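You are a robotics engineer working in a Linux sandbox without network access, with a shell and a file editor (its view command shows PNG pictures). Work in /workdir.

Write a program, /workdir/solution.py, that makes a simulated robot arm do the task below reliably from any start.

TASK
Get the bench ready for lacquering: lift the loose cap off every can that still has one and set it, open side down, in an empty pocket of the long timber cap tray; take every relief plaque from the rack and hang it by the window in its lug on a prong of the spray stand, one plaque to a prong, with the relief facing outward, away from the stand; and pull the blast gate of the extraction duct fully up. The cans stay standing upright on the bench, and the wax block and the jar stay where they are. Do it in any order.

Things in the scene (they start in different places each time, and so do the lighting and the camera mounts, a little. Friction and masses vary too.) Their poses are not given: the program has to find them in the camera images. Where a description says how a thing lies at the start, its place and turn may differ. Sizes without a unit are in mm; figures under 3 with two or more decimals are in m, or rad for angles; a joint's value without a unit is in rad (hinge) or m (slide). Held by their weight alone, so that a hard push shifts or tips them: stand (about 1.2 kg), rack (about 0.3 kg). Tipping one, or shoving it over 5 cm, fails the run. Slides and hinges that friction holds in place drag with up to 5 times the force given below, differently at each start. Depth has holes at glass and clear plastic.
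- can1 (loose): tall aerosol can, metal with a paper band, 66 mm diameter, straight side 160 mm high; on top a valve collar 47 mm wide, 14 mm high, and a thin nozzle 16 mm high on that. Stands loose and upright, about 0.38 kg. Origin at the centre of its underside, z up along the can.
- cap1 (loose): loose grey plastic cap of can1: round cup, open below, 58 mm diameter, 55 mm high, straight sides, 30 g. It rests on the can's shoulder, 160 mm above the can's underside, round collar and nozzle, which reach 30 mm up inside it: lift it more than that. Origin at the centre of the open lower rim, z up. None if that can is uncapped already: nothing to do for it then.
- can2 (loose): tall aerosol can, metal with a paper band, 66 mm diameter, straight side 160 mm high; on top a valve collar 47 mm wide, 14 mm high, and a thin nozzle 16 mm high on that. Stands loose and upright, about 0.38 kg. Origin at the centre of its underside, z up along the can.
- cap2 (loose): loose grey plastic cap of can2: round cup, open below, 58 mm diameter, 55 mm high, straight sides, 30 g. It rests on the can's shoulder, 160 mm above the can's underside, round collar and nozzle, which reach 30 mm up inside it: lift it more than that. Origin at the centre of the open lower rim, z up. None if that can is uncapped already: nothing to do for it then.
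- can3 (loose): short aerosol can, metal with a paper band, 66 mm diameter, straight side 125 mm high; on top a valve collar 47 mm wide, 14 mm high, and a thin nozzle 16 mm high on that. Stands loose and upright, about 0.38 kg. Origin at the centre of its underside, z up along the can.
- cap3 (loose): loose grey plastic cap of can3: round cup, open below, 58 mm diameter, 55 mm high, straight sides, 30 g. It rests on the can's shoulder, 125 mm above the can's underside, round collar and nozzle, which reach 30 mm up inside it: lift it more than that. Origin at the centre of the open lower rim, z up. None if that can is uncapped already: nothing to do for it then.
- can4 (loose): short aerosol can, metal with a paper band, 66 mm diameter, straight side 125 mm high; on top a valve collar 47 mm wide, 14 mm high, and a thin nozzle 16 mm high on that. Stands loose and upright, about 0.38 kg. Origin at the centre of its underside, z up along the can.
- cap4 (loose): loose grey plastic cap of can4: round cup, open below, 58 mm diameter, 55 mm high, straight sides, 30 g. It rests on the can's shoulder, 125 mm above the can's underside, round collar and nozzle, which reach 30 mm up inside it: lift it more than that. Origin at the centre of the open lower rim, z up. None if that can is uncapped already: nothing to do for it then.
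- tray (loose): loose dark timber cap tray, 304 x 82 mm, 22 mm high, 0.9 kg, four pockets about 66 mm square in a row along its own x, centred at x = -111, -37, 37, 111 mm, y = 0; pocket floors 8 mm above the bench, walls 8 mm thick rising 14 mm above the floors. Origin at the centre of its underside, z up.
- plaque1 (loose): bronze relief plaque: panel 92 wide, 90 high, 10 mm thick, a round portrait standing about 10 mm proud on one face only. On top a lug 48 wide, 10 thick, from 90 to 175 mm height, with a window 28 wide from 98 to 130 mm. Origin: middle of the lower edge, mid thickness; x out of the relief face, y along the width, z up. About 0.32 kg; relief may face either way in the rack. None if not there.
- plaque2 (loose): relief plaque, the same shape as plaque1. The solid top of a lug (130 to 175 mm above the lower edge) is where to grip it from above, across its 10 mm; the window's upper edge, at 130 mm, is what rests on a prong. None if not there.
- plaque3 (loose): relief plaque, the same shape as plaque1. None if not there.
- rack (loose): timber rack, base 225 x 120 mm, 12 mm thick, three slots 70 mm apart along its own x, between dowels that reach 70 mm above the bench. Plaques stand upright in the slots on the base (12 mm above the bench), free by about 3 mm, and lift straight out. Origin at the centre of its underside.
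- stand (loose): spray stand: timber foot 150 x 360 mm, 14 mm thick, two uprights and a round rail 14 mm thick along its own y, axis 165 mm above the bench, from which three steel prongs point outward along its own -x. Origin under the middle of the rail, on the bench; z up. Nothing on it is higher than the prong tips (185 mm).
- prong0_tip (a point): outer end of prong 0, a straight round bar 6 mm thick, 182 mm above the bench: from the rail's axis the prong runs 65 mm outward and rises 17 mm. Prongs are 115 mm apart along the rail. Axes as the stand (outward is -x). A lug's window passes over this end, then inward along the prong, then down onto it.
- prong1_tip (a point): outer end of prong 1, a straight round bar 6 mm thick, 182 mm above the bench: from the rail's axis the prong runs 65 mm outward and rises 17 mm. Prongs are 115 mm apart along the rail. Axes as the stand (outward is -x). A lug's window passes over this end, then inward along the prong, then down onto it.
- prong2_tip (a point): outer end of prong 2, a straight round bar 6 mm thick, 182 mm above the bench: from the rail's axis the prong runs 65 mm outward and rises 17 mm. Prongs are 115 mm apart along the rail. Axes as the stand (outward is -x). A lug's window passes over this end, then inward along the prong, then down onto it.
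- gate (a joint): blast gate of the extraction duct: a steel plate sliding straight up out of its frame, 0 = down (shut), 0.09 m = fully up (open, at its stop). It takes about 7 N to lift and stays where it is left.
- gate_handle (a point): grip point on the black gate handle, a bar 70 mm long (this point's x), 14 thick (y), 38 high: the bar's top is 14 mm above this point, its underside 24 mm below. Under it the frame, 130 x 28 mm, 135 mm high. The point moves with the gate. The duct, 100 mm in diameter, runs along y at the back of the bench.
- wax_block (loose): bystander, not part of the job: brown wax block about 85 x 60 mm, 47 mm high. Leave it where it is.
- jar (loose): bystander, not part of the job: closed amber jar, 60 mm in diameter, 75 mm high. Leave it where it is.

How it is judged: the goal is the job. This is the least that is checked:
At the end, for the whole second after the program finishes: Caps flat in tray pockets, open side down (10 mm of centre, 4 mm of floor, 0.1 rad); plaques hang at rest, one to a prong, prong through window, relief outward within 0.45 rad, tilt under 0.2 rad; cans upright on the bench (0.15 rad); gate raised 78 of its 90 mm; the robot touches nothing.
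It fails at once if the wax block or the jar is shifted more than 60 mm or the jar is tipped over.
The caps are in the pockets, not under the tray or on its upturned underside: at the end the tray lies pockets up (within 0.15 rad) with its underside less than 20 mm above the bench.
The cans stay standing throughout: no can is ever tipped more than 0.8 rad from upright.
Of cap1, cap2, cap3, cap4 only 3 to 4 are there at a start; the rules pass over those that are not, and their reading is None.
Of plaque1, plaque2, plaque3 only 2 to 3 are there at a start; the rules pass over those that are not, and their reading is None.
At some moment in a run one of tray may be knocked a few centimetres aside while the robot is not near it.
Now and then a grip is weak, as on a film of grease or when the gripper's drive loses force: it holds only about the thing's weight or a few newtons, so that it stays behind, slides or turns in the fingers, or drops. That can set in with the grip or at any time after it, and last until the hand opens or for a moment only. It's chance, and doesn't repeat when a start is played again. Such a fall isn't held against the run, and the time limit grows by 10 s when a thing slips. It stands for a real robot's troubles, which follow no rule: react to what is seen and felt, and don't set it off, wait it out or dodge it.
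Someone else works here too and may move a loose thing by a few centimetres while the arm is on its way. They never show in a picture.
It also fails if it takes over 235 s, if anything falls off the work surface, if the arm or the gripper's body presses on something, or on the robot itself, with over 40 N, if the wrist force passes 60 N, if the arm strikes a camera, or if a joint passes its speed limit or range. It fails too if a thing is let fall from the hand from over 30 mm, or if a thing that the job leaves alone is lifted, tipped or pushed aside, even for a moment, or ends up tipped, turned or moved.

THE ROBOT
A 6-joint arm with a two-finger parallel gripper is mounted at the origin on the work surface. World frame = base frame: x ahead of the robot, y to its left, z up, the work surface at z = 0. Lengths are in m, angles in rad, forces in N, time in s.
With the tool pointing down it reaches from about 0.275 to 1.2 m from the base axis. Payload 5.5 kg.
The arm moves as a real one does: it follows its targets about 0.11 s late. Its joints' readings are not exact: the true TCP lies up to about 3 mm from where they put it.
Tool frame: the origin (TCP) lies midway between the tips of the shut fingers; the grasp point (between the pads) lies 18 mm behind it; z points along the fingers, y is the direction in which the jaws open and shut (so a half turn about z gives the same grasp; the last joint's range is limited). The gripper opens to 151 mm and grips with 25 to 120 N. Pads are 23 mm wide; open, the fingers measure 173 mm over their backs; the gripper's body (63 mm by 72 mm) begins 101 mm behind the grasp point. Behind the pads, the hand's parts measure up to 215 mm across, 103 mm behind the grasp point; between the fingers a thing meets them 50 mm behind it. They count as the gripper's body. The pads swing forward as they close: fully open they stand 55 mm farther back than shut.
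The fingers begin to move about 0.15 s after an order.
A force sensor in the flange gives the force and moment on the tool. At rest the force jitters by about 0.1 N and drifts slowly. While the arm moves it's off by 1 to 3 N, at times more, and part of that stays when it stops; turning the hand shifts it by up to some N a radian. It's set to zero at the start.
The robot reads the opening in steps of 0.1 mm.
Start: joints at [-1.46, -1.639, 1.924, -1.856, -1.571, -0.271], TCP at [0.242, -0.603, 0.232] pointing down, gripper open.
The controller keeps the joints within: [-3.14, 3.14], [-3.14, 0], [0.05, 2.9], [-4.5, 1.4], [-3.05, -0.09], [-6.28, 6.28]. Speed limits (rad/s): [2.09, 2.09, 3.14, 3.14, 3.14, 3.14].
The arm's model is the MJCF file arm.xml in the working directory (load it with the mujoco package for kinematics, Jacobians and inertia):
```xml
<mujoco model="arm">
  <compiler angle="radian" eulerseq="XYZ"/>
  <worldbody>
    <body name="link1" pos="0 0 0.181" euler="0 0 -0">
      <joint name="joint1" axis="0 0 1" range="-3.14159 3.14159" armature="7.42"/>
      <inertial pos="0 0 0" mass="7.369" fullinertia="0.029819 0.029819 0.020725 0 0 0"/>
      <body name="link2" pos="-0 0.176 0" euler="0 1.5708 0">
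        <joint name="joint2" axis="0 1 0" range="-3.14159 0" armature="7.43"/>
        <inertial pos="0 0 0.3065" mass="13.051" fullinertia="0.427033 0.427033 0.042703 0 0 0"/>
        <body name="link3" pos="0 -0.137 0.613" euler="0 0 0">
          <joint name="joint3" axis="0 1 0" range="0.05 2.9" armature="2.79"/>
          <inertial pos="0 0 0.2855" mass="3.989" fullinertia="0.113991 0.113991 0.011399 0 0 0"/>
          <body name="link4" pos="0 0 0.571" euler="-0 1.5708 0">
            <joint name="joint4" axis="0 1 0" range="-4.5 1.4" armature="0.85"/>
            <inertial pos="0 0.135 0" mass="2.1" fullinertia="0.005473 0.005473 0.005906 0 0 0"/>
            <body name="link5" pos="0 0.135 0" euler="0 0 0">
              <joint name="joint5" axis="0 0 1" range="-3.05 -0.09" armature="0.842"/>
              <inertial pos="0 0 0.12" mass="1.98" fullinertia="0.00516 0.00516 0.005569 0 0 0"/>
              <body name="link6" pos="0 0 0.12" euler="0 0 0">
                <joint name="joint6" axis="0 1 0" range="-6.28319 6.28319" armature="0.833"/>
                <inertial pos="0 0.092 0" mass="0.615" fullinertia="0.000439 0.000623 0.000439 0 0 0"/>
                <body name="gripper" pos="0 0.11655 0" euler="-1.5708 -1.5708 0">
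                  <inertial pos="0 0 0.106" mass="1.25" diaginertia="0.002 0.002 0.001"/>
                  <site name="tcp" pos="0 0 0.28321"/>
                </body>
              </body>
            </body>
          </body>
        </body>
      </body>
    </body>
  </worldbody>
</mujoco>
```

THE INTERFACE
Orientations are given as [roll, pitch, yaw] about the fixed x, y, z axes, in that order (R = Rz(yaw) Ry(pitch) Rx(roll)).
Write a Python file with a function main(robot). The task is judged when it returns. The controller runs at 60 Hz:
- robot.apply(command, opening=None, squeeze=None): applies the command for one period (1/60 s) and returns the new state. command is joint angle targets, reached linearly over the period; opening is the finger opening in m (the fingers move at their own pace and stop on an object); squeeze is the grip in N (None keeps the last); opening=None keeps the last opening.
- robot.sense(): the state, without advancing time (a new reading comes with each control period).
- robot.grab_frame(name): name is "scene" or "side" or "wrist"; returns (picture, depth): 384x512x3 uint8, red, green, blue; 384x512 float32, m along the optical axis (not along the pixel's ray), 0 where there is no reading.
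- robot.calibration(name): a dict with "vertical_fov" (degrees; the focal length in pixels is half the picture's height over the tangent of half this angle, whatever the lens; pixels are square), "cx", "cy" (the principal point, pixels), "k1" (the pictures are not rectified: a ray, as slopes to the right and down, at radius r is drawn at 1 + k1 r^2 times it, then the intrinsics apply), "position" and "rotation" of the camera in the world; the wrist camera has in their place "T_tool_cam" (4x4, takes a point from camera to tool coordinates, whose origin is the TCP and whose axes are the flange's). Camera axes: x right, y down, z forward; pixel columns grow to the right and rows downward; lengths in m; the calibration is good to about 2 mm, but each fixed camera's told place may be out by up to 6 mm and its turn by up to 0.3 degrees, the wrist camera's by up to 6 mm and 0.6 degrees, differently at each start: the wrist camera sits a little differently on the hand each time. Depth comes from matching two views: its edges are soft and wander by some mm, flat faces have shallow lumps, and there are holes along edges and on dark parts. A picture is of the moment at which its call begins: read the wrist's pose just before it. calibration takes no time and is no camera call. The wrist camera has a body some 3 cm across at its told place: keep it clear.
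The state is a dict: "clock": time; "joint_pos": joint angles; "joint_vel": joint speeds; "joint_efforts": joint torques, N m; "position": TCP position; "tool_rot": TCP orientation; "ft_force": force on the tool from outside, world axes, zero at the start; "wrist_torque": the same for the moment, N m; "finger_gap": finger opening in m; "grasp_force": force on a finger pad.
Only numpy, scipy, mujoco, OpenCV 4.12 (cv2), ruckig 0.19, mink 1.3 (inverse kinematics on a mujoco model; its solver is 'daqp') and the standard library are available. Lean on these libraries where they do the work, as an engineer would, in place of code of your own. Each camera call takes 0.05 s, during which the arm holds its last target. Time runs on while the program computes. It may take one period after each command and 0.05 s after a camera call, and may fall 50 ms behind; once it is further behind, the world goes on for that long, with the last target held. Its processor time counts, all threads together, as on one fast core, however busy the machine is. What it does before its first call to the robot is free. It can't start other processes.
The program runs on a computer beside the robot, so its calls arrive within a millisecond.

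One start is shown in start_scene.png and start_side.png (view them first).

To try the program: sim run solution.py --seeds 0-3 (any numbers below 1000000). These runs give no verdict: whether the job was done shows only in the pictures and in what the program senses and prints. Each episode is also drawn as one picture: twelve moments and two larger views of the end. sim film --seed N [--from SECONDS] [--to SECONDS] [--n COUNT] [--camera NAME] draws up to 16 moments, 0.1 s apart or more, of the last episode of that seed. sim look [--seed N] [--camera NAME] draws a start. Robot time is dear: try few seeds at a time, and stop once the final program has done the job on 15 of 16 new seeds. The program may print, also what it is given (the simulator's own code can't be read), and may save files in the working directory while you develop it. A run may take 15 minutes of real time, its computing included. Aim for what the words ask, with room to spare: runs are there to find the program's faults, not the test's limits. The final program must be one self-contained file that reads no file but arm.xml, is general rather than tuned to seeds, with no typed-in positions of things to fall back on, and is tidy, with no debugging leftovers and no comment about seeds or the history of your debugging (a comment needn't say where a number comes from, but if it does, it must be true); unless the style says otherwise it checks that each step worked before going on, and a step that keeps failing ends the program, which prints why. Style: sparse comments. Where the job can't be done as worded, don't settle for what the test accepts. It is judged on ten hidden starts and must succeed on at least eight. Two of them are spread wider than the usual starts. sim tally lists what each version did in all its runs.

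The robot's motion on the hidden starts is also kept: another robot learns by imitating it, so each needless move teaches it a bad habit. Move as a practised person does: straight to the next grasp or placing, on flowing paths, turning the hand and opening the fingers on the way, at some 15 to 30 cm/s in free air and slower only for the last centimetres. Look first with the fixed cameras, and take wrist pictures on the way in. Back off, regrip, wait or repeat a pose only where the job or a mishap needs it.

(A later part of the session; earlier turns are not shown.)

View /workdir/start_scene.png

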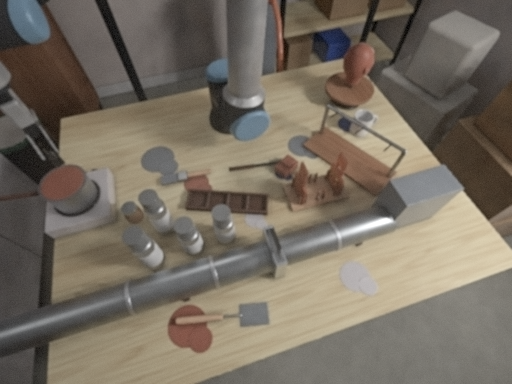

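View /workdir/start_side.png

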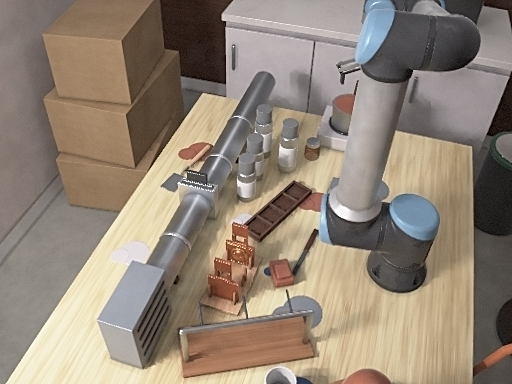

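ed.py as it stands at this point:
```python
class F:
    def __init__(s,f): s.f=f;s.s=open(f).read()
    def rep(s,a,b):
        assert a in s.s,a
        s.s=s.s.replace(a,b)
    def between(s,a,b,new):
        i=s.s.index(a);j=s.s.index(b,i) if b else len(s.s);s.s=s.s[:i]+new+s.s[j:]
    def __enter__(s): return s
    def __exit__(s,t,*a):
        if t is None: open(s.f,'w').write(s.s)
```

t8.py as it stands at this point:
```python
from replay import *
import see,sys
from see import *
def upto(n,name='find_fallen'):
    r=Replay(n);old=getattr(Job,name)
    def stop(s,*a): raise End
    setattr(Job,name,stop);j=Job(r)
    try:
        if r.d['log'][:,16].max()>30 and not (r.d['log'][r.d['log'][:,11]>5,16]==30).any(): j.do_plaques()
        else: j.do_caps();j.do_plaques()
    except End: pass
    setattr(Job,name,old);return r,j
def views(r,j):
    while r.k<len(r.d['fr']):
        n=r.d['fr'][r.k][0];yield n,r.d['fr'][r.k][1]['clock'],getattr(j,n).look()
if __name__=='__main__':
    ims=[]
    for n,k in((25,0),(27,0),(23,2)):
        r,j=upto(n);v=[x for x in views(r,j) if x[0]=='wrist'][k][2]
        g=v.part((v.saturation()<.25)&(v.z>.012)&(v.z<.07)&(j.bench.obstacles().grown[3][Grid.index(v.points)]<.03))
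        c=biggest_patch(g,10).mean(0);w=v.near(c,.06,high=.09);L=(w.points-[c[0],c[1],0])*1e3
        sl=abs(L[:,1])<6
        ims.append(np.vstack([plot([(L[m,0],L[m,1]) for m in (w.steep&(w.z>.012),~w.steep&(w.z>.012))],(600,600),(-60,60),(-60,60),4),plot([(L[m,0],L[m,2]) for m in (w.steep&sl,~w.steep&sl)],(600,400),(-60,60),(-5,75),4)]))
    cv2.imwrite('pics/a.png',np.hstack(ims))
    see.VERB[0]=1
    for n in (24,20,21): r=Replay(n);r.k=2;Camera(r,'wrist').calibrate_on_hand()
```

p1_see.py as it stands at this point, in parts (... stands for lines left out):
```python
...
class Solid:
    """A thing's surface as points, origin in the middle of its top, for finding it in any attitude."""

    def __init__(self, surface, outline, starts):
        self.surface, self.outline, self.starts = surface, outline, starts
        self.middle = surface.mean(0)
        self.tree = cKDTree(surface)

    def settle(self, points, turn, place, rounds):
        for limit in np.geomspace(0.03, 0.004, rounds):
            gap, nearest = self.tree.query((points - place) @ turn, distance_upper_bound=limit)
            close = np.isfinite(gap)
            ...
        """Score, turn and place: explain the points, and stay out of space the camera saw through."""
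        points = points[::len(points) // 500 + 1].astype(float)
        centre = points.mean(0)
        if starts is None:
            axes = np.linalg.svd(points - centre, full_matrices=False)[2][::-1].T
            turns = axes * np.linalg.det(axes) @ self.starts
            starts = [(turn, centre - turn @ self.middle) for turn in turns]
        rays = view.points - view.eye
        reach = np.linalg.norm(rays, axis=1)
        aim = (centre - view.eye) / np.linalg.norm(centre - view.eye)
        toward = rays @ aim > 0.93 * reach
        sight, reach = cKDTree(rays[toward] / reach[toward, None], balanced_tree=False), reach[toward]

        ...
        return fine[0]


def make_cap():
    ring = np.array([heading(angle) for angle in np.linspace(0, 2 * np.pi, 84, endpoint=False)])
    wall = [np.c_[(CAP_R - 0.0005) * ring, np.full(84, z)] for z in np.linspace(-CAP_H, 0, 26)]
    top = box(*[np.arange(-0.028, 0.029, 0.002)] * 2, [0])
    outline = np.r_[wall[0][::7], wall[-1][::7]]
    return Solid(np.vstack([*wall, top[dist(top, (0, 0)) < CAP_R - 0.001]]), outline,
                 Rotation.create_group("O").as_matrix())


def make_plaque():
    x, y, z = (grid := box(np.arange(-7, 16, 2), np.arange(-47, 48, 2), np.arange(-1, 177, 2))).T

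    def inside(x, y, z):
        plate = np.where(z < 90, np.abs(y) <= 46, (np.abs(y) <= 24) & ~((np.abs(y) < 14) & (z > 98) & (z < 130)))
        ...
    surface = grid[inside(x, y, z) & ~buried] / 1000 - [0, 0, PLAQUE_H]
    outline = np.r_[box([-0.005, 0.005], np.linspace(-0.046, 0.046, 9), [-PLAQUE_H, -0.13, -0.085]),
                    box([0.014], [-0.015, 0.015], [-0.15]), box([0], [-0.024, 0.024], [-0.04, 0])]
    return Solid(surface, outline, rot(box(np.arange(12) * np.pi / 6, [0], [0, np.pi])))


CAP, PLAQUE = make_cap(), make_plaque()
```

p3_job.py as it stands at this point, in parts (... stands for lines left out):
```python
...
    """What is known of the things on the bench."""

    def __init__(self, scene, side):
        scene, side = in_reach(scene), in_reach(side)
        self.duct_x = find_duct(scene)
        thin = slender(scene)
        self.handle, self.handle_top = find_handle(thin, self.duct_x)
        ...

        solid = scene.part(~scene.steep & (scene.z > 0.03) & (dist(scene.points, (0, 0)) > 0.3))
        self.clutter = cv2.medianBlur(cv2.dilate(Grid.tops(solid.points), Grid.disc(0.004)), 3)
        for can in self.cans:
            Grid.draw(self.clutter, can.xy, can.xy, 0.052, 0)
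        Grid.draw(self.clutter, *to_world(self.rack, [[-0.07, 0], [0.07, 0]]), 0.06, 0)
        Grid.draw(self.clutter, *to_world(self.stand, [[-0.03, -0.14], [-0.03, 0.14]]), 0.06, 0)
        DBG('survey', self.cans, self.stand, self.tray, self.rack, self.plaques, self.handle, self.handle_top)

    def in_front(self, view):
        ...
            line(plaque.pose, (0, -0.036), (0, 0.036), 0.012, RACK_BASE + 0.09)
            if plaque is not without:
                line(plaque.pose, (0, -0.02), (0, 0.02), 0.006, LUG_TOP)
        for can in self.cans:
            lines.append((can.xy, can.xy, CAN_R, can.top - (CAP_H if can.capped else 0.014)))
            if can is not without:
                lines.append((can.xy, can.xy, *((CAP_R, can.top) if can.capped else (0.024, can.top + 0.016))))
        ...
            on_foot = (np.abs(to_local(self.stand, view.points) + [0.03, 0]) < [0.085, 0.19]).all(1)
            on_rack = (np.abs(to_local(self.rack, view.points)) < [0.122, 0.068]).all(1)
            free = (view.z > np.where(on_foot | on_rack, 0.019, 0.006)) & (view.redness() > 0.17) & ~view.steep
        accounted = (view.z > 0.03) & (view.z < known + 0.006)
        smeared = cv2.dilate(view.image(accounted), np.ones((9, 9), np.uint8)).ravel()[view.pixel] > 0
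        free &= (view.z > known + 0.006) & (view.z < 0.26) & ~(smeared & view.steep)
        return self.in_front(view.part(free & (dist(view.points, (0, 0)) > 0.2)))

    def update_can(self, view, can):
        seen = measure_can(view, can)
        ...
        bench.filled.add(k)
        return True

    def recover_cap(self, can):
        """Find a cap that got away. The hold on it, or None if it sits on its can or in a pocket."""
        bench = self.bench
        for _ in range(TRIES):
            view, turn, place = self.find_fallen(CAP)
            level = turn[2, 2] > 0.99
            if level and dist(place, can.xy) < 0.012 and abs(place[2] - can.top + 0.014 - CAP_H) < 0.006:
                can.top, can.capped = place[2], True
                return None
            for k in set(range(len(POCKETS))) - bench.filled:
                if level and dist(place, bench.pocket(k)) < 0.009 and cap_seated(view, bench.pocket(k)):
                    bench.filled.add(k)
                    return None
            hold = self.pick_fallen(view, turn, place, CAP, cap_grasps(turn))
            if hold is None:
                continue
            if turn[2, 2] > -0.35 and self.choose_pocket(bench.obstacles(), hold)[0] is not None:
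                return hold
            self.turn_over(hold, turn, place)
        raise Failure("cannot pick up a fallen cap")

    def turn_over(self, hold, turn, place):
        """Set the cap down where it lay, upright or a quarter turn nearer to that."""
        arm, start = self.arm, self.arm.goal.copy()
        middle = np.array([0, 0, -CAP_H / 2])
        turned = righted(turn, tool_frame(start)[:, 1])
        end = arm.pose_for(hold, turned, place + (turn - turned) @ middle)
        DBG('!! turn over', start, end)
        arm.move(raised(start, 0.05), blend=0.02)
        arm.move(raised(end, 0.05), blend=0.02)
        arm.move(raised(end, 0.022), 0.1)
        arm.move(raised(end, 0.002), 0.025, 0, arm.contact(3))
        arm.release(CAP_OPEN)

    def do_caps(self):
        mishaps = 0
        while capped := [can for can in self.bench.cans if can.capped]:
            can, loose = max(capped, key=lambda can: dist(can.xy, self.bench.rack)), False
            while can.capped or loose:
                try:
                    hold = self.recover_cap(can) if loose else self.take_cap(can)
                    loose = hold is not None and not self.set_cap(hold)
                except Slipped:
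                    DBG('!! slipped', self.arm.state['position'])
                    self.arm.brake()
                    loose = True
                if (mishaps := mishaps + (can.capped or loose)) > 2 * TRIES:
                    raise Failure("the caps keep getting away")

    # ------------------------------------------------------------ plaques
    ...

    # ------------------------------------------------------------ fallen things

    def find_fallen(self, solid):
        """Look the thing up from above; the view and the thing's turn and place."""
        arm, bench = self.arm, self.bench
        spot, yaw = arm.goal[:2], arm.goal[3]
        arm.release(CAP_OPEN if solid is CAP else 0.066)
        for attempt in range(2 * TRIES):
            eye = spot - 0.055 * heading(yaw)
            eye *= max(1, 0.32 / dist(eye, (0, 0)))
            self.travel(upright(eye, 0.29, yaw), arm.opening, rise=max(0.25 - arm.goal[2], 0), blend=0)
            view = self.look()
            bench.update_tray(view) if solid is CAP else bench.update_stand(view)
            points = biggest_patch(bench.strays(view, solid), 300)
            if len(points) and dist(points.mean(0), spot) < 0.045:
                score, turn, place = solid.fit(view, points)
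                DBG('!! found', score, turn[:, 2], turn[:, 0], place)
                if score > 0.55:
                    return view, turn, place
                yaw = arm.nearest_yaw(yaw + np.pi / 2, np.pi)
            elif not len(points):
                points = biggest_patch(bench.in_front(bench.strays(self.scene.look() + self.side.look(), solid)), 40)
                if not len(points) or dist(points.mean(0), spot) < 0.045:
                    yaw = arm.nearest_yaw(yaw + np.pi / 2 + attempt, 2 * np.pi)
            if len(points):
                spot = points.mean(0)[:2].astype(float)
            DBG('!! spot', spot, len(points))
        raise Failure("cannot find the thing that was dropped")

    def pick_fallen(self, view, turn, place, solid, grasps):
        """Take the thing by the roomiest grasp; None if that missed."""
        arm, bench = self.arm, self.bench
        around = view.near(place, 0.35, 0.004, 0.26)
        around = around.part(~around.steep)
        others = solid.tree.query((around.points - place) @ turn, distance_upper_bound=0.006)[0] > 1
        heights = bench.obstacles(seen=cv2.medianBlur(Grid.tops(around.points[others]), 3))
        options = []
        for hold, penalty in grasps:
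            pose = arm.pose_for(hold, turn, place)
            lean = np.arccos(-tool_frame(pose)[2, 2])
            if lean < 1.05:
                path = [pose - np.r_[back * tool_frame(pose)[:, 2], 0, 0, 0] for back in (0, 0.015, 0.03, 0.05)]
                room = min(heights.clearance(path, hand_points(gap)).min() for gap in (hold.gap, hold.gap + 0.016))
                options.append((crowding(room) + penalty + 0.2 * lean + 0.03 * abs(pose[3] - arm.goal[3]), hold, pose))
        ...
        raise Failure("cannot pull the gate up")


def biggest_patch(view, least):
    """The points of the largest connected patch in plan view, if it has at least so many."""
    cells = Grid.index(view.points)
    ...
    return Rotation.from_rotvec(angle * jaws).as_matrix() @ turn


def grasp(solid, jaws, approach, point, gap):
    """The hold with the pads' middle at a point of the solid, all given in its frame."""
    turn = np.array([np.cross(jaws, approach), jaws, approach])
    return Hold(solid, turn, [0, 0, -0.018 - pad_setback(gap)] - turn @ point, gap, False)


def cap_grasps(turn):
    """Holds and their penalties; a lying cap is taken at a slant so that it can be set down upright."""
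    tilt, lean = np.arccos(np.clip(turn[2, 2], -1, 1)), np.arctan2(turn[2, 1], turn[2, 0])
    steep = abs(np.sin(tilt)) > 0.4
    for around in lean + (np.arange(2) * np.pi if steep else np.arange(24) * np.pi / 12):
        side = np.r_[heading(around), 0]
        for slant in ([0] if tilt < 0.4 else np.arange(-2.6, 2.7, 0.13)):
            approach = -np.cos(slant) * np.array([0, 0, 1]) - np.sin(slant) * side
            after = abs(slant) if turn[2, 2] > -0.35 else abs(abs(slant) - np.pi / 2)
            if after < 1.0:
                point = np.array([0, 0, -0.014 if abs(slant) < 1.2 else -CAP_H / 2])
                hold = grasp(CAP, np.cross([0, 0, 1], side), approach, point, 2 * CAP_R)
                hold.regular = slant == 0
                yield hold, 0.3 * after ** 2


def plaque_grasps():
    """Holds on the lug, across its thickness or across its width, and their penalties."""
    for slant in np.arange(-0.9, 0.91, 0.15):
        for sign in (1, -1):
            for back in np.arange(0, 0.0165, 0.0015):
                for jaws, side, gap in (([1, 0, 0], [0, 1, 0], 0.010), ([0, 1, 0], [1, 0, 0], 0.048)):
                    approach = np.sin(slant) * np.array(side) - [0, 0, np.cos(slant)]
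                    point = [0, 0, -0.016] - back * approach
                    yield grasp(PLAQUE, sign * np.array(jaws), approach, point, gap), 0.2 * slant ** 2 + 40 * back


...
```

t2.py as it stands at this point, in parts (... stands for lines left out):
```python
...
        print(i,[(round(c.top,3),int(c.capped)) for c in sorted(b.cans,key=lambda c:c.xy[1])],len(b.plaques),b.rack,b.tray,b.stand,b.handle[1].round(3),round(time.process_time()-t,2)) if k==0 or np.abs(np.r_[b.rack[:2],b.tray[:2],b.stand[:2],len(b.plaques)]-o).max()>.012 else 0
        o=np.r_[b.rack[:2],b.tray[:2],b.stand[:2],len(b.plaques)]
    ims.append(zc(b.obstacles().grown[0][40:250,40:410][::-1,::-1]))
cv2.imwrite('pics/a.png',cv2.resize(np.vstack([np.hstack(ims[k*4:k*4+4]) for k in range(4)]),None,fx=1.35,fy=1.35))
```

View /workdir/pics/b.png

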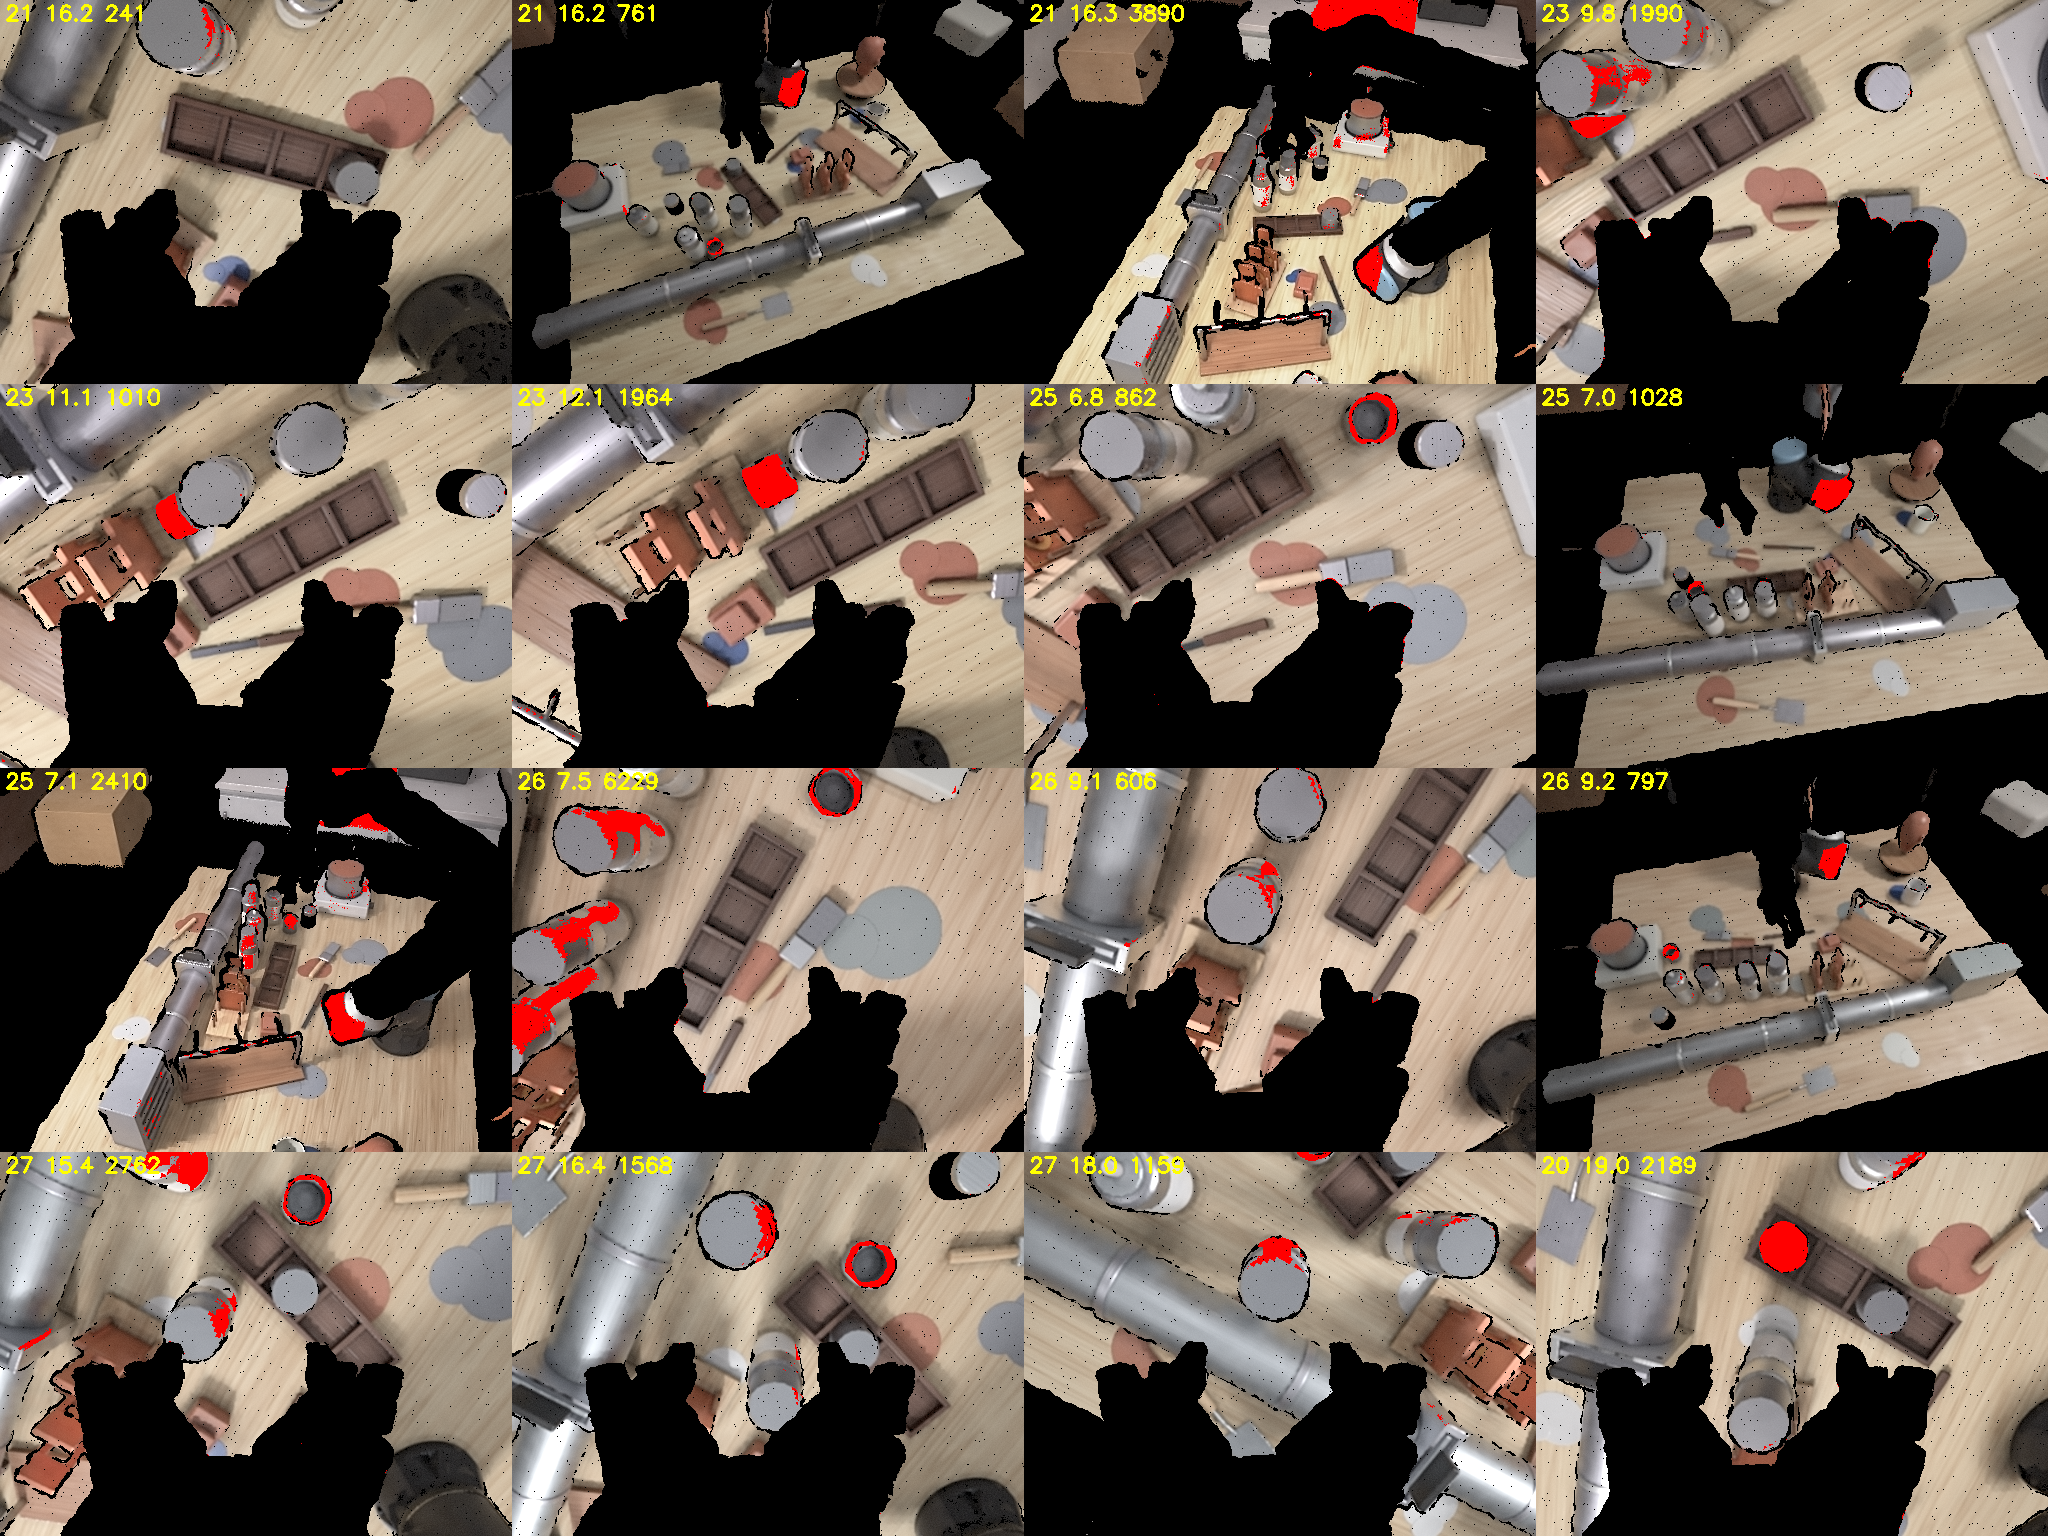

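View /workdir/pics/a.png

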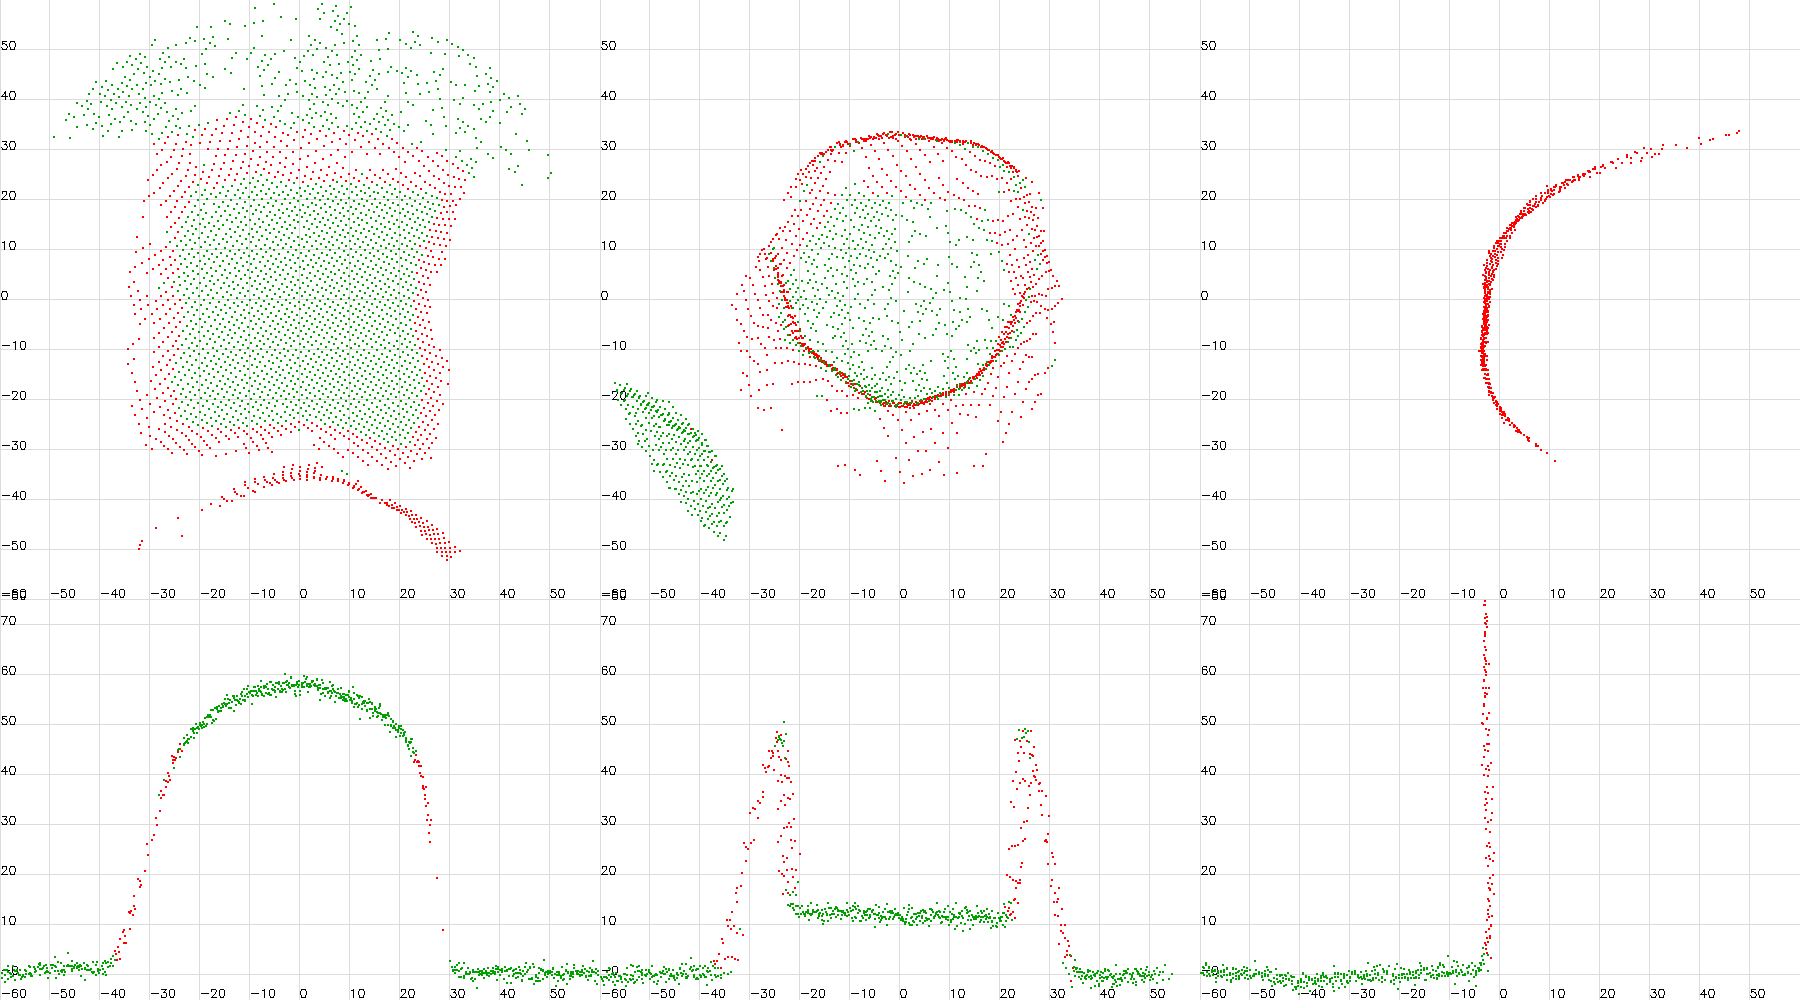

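```bash
cd /workdir; python - <<'E'
from ed import F
with F('p1_see.py') as f:
    f.between('def make_cap','def make_plaque','''def make_cap():
    ring = np.array([heading(angle) for angle in np.linspace(0, 2 * np.pi, 84, endpoint=False)])
    outside = [np.c_[CAP_R * ring, np.full(84, z)] for z in np.linspace(0.003 - CAP_H, -0.001, 25)]
    inside = [np.c_[0.0245 * ring, np.full(84, z)] for z in np.linspace(0.003 - CAP_H, -0.012, 20)]
    disc = box(*[np.arange(-0.028, 0.029, 0.002)] * 2, [0])
    top, ceiling = disc[dist(disc, (0, 0)) < CAP_R - 0.001], disc[dist(disc, (0, 0)) < 0.024] - [0, 0, 0.012]
    outline = np.vstack([np.c_[CAP_R * ring[::7], np.full(12, z)] for z in (-CAP_H, 0)])
    starts = rot(np.r_[box([0, np.pi], [0], [0]), box(np.arange(1, 4) * np.pi / 4, [0], np.arange(8) * np.pi / 4)])
    return Solid(np.vstack([*outside, *inside, top, ceiling]), outline, starts, (0.008, 0.024))


''')
    f.rep('[0, np.pi])))\n\n\nCAP,','[0, np.pi])), (0.006,))\n\n\nCAP,')
    f.rep('''outline, starts):
        self.surface, self.outline, self.starts = surface, outline, starts''','''outline, turns, depths):
        self.surface, self.outline, self.turns, self.depths = surface, outline, turns, depths''')
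    f.rep('''        if starts is None:
            axes''','''        aim = (centre - view.eye) / np.linalg.norm(centre - view.eye)
        if starts is None:
            axes''')
    f.rep('''            turns = axes * np.linalg.det(axes) @ self.starts
            starts = [(turn, centre - turn @ self.middle) for turn in turns]''','''            turns = axes * np.linalg.det(axes) @ self.turns if self is PLAQUE else self.turns
            starts = [(turn, centre + depth * aim - turn @ self.middle) for turn in turns for depth in self.depths]''')
    f.rep('''        aim = (centre - view.eye) / np.linalg.norm(centre - view.eye)
        toward''','''        toward''')
    f.rep('np.geomspace(0.03, 0.004, rounds)','np.geomspace(0.4 / rounds, 0.004, rounds)')
with F('p3_job.py') as f:
    f.rep('''        accounted = (view.z > 0.03)''','''        for can in self.cans:
            known = np.maximum(known, (can.top + 0.016) * (dist(view.points, can.xy) < 0.047))
        accounted = (view.z > 0.03)''')
    f.rep('''        return self.in_front(view.part(free & (dist(view.points, (0, 0)) > 0.2)))
''','''        return view.part(free & (dist(view.points, (0, 0)) > np.where(view.z > 0.09, 0.3, 0.2)))

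    def newcomers(self, views, solid):
        """Strays low on the bench that the fixed cameras did not show at the start."""
        strays = [self.strays(in_reach(view), solid) for view in views]
        scene, side = (view.part((view.z < 0.1) & (view.z > before.ravel()[view.pixel] + 0.012))
                       for view, before in zip(strays, self.first_heights))
        return scene + side
''')
    f.rep('''        scene, side = in_reach(scene), in_reach(side)
''','''        self.first_heights = [cv2.dilate(view.image(view.z), np.ones((3, 3))) for view in (scene, side)]
        scene, side = in_reach(scene), in_reach(side)
''')
    f.rep('''        DBG('survey',''','''        flat = cover(Grid.tops(scene.points[np.abs(scene.z) < 0.007] + [0, 0, 1]) > 0, 0.04) > 0.45
        self.bare = flat & (cover(Grid.tops(scene.points) > 0.01, 0.04) < 0.02)
        DBG('survey',''')
    f.between('    def recover_cap','    def do_caps','''    def recover_cap(self, can):
        """Find a cap that got away. The hold on it, or None if it sits on its can or in a pocket."""
        bench = self.bench
        for _ in range(TRIES + 2):
            view, turn, place = self.find_fallen(CAP)
            level = turn[2, 2] > 0.99
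            if level and dist(place, can.xy) < 0.012 and abs(place[2] - can.top + 0.014 - CAP_H) < 0.006:
                can.top, can.capped = place[2], True
                return None
            for k in set(range(len(POCKETS))) - bench.filled:
                if level and dist(place, bench.pocket(k)) < 0.009 and cap_seated(view, bench.pocket(k)):
                    bench.filled.add(k)
                    return None
            hold = self.pick_fallen(view, turn, place, CAP, cap_grasps(turn))
            if hold is None:
                continue
            if slant(hold) < MAX_LEAN and self.choose_pocket(bench.obstacles(), hold)[0] is not None:
                return hold
            self.set_aside(hold)
        raise Failure("cannot pick up a fallen cap")

    def set_aside(self, hold):
        """Set the cap on a bare patch as nearly upright as the hold allows, with room to take it again."""
        arm, heights = self.arm, self.bench.obstacles()
        jaws_level = hold.turn.copy()
        swing = np.arctan2(hold.turn[0, 2], -hold.turn[2, 2])
        pitch = next(p for p in wrap(np.array([0, 1, -1, 2]) * np.pi / 2 - swing) if abs(p) < MAX_LEAN)
        middle = hold.place - hold.turn[:, 2] * CAP_H / 2
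        spots = Grid.place(np.argwhere(self.bench.bare[::5, ::5]) * 5)
        spots = spots[(dist(spots, (0, 0)) > 0.33) & (spots[:, 0] > 0.15)]
        points = np.r_[hand_points(CAP_OPEN + 0.01), hold.points()]
        for spot in spots[dist(spots, arm.goal).argsort()]:
            if heights.highest(spot, 0.035) > 0:
                continue
            for yaw in sorted(arm.goal[3] + np.arange(-4, 5) * np.pi / 8, key=lambda yaw: abs(yaw - arm.goal[3])):
                poses = np.array([[*spot, CAP_R + 0.004, arm.nearest_yaw(yaw), p, 0] for p in (pitch, 0.8, -0.8)])
                poses[:, :3] -= tool_frame(poses) @ middle
                if (heights.clearance(poses + [0, 0, 0.006, 0, 0, 0], points).min() > 0.006
                        and all(arm.can_reach(pose, heights) for pose in poses)):
                    end = raised(poses[0], 0.001 - placed(poses[0], hold.points())[0, :, 2].min())
                    DBG('!! set aside', end, swing)
                    self.travel(raised(end, 0.02), None, hold, 0.03)
                    arm.move(end, 0.025, 0, arm.contact(4))
                    arm.release(CAP_OPEN)
                    return
        raise Failure("there is no room to turn a fallen cap over")

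'''.replace('        jaws_level = hold.turn.copy()\n',''))
    f.between('    def find_fallen','    def pick_fallen','''    def find_fallen(self, solid):
        """Look the thing up from above; the view and the thing's turn and place."""
        arm, bench = self.arm, self.bench
        spot, yaw, offset, tried = arm.goal[:2], arm.goal[3], np.zeros(2), []
        arm.release(CAP_OPEN if solid is CAP else 0.066)
        for _ in range(2 * TRIES):
            above = spot + offset - 0.06 * heading(yaw)
            above *= max(1, 0.32 / dist(above, (0, 0)))
            self.travel(upright(above, 0.28, yaw), arm.opening, rise=np.clip(0.25 - arm.goal[2], 0, 0.05), blend=0)
            view = self.look()
            if solid is CAP:
                bench.update_tray(view)
            elif bench.update_stand(view) and bench.plaques:
                bench.update_plaques(view)
            points = biggest_patch(bench.strays(view, solid), 250, tried)
            if len(points) and dist(points.mean(0), spot) < 0.06:
                score, turn, place = solid.fit(view, points)
                spot, axis = (place + turn @ solid.middle)[:2], turn[:2, 2]
                DBG('!! found', score, turn[:, 2], turn[:, 0], place)
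                if score < 0.5:
                    tried.append(spot)
                    yaw = arm.nearest_yaw(yaw + np.pi / 2)
                elif solid is CAP and abs(turn[2, 2]) < 0.5 and abs((view.eye[:2] - spot) @ axis) < 0.08:
                    heights = bench.obstacles()   # a lying cap's open end shows only from the side
                    offset = 0.13 * min(axis, -axis, key=lambda way: heights.highest(spot + 0.055 * way, 0.015)
                                        + 0.1 * dist(spot + way, arm.goal))
                    yaw = arm.nearest_yaw(np.arctan2(axis[1], axis[0]) + np.pi / 2, np.pi)
                else:
                    return view, turn, place
                continue
            if not len(points):
                points = biggest_patch(bench.newcomers([self.scene.look(), self.side.look()], solid), 20, tried)
            if len(points) and dist(points.mean(0), spot) > 0.05:
                spot, offset = points.mean(0)[:2].astype(float), np.zeros(2)
            else:
                yaw, offset = arm.nearest_yaw(yaw + 2 * np.pi / 3), np.zeros(2)
            DBG('!! spot', spot, len(points))
        raise Failure("cannot find the thing that was dropped")

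''')
    f.rep('if lean < 1.05:','if lean < MAX_LEAN:')
    f.rep('TRIES = 5','MAX_LEAN = 1.0          # of the hand from vertical\nTRIES = 5')
    f.between('def biggest_patch','def grasp(','''def biggest_patch(view, least, tried):
    """The points of the largest connected patch in plan view, leaving out places that disappointed twice."""
    for spot in tried:
        if np.sum(dist(tried, spot) < 0.03) > 1:
            view = view.part(dist(view.points, spot) > 0.05)
    cells = Grid.index(view.points)
    mask = np.zeros(Grid.SHAPE, np.uint8)
    mask[cells] = 1
    labels = cv2.connectedComponents(cv2.dilate(mask, Grid.disc(0.008)))[1][cells]
    counts = np.bincount(labels, minlength=1)
    return view.points[(labels == counts.argmax()) & (counts.max() >= least)]


def slant(hold):
    """How far the hand leans when the held thing is upright."""
    return np.arccos(np.clip(-hold.turn[2, 2], -1, 1))


''')
    f.between('def cap_grasps','def plaque_grasps','''def cap_grasps(turn):
    """Holds and their penalties; those that bring the cap nearer to upright cost least."""
    tilt, lean = np.arccos(np.clip(turn[2, 2], -1, 1)), np.arctan2(turn[2, 1], turn[2, 0])
    for around in lean + (np.arange(2) * np.pi if np.sin(tilt) > 0.4 else np.arange(24) * np.pi / 12):
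        side = np.r_[heading(around), 0]
        for angle in ([0] if tilt < 0.4 else np.arange(-20, 21) * np.pi / 20):
            approach = -np.cos(angle) * np.array([0, 0, 1]) - np.sin(angle) * side
            point = [0, 0, -0.016 if abs(angle) < MAX_LEAN else -0.04 if abs(angle) > 2 else -CAP_H / 2]
            hold = grasp(CAP, np.cross([0, 0, 1], side), approach, point, 2 * CAP_R)
            hold.regular = angle == 0
            quarters = max(np.ceil((abs(angle) - MAX_LEAN) / (np.pi / 2)), 0)
            yield hold, 0.8 * quarters + 0.3 * max(abs(angle) - quarters * np.pi / 2, 0) ** 2


''')
    f.rep('''    for slant in np.arange(-0.9, 0.91, 0.15):''','''    for angle in np.arange(-0.9, 0.91, 0.15):''')
    f.rep('np.sin(slant) * np.array(side) - [0, 0, np.cos(slant)]','np.sin(angle) * np.array(side) - [0, 0, np.cos(angle)]')
    f.rep('0.2 * slant ** 2','0.2 * angle ** 2')
E
sh mk.sh; cat > t10.py <<'E'
from t8 import *
import time
for n in (21,23,25,26,27,20):
    r,j=upto(n);vs=list(views(r,j))[:6];print('==',n)
    for i,(name,t,v) in enumerate(vs):
        if name=='scene': p=biggest_patch(j.bench.newcomers([v,vs[i+1][2]],CAP),20,[]);print(' fixed',len(p),p.mean(0))
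        if name!='wrist': continue
        j.bench.update_tray(v);p=biggest_patch(j.bench.strays(v,CAP),250,[])
        if len(p):
            see.VERB[0]=1;t0=time.time();s,turn,place=CAP.fit(v,p);see.VERB[0]=0;print('   ',round(t,1),len(p),'eye',v.eye[:2]-p.mean(0)[:2],round(time.time()-t0,2))
    if n==25: cv2.imwrite('pics/a.png',cv2.resize(np.where(j.bench.bare[...,None],255,zc(j.bench.obstacles().grown[0])).astype(np.uint8)[::-1,::-1],None,fx=2,fy=2))
E
OMP_NUM_THREADS=1 python t10.py
```

View /workdir/pics/a.png

```text
== 21
 fixed 80 [ 0.1744 -0.6747  0.0537]
== 23
solid 358 [(0.83, array([ 0.21, -0.93,  0.29]), array([0.9, 0.3, 0.2])), (0.81, array([ 0.07, -0.88,  0.48]), array([0.9, 0.3, 0.4])), (0.78, array([0.81, 0.02, 0.58]), array([ 0.4,  0.7, -0.6]))] [ 0.5562 -0.0965  0.0401]
    9.8 716 eye [-0.0878 -0.2525] 1.62
solid 492 [(0.95, array([0.03, 1.  , 0.01]), array([-1.,  0.,  0.])), (0.93, array([-0.01, -1.  , -0.02]), array([ 1., -0., -0.])), (0.93, array([-0.04, -1.  ,  0.02]), array([ 1. , -0. , -0.1]))] [ 0.5502 -0.0425  0.0284]
    11.1 984 eye [ 0.0036 -0.1319] 3.94
solid 426 [(0.94, array([ 0.04,  1.  , -0.03]), array([-1.,  0., -0.])), (0.94, array([-0.11, -0.99,  0.02]), array([ 1. , -0.1,  0.2])), (0.88, array([-0.04, -1.  ,  0.02]), array([ 1., -0.,  0.]))] [ 0.549  -0.0424  0.0276]
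    12.1 1701 eye [ 0.0222 -0.0211] 2.24
solid 433 [(0.95, array([ 0.08,  1.  , -0.03]), array([-1. ,  0.1, -0.1])), (0.93, array([-0.03, -1.  , -0.02]), array([ 1. , -0. ,  0.1])), (0.9, array([-0.02, -1.  , -0.02]), array([ 1., -0.,  0.]))] [ 0.5516 -0.0416  0.0278]
    13.9 1732 eye [-0.0232 -0.0227] 0.61
solid 429 [(0.98, array([ 0.1 ,  0.99, -0.01]), array([-1. ,  0.1, -0.1])), (0.98, array([0.16, 0.99, 0.  ]), array([-1. ,  0.2, -0. ])), (0.96, array([-0.1 , -0.99,  0.02]), array([ 1. , -0.1,  0.1]))] [ 0.553  -0.044   0.0286]
    15.6 1716 eye [-0.0202  0.0224] 1.29
solid 444 [(0.96, array([-0.07, -0.99, -0.1 ]), array([ 1. , -0.1,  0.1])), (0.95, array([ 0.01,  1.  , -0.03]), array([-1. ,  0. , -0.1])), (0.91, array([-0.05, -0.99, -0.11]), array([ 1. , -0.1,  0.1]))] [ 0.5473 -0.0938  0.0272]
    17.4 1776 eye [-0.0232 -0.0208] 0.85
== 25
solid 395 [(0.81, array([ 0.02, -0.03, -1.  ]), array([1., 0., 0.])), (0.77, array([ 0.  , -0.22, -0.98]), array([1., 0., 0.])), (0.72, array([-0.15, -0.13, -0.98]), array([ 0.8, -0.6, -0. ]))] [ 0.4398 -0.4022 -0.0032]
    6.8 790 eye [0.0172 0.1209] 0.71
 fixed 205 [ 0.4276 -0.4038  0.0385]
== 26
solid 318 [(0.76, array([ 0.03, -0.06, -1.  ]), array([1., 0., 0.])), (0.54, array([ 0.12, -0.24, -0.96]), array([1. , 0. , 0.1])), (0.53, array([-0.29,  0.05, -0.95]), array([-0.1, -1. , -0. ]))] [ 0.2905 -0.4903 -0.0021]
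    7.5 636 eye [0.0557 0.0827] 3.58
 fixed 190 [ 0.2964 -0.4826  0.0371]
== 27
solid 288 [(0.64, array([-0.22, -0.16, -0.96]), array([ 0.7, -0.7, -0. ])), (0.62, array([ 0.05, -0.28, -0.96]), array([1., 0., 0.])), (0.61, array([-0.25,  0.04, -0.97]), array([ 0.1, -1. , -0.1]))] [ 0.4199 -0.2945  0.0017]
    15.4 575 eye [0.0372 0.0568] 2.41
solid 399 [(0.86, array([ 0.01, -0.01, -1.  ]), array([ 1., -0.,  0.])), (0.7, array([-0.2 ,  0.15, -0.97]), array([-0.7, -0.7,  0. ])), (0.7, array([-0.26,  0.02, -0.96]), array([-0., -1., -0.]))] [ 0.4263 -0.2885 -0.0026]
    16.4 797 eye [0.135  0.0172] 1.8
solid 466 [(0.82, array([-0.04, -0.  , -1.  ]), array([ 1.,  0., -0.])), (0.66, array([-0.24,  0.07, -0.97]), array([-0. , -1. , -0.1])), (0.64, array([-0.06, -0.23, -0.97]), array([ 0.7, -0.7,  0.1]))] [ 0.4264 -0.2884 -0.0027]
    19.8 932 eye [0.1341 0.0528] 1.32
solid 465 [(0.49, array([ 0.04, -0.03, -1.  ]), array([ 1., -0.,  0.])), (0.48, array([-0.15, -0.27, -0.95]), array([ 0.8, -0.6,  0. ])), (0.45, array([ 0.29, -0.26, -0.92]), array([0.7, 0.7, 0. ]))] [ 0.4304 -0.2931 -0.0072]
    20.9 465 eye [-0.0183  0.0347] 0.5
solid 430 [(0.77, array([-0.05,  0.  , -1.  ]), array([ 1. ,  0. , -0.1])), (0.65, array([-0.19,  0.07, -0.98]), array([-0. , -1. , -0.1])), (0.59, array([-0.09, -0.25, -0.96]), array([ 0.7, -0.7,  0.1]))] [ 0.4262 -0.2889 -0.0024]
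    22.1 860 eye [0.1259 0.0575] 0.76
== 20
solid 476 [(0.89, array([0.02, 0.  , 1.  ]), array([ 1., -0., -0.])), (0.51, array([-0.68,  0.73,  0.05]), array([-0.7, -0.7,  0. ])), (0.5, array([ 0.69, -0.73,  0.02]), array([ 0.7,  0.7, -0. ]))] [ 0.539  -0.1667  0.0625]
    19.0 1903 eye [-0.0059 -0.0273] 4.86
```

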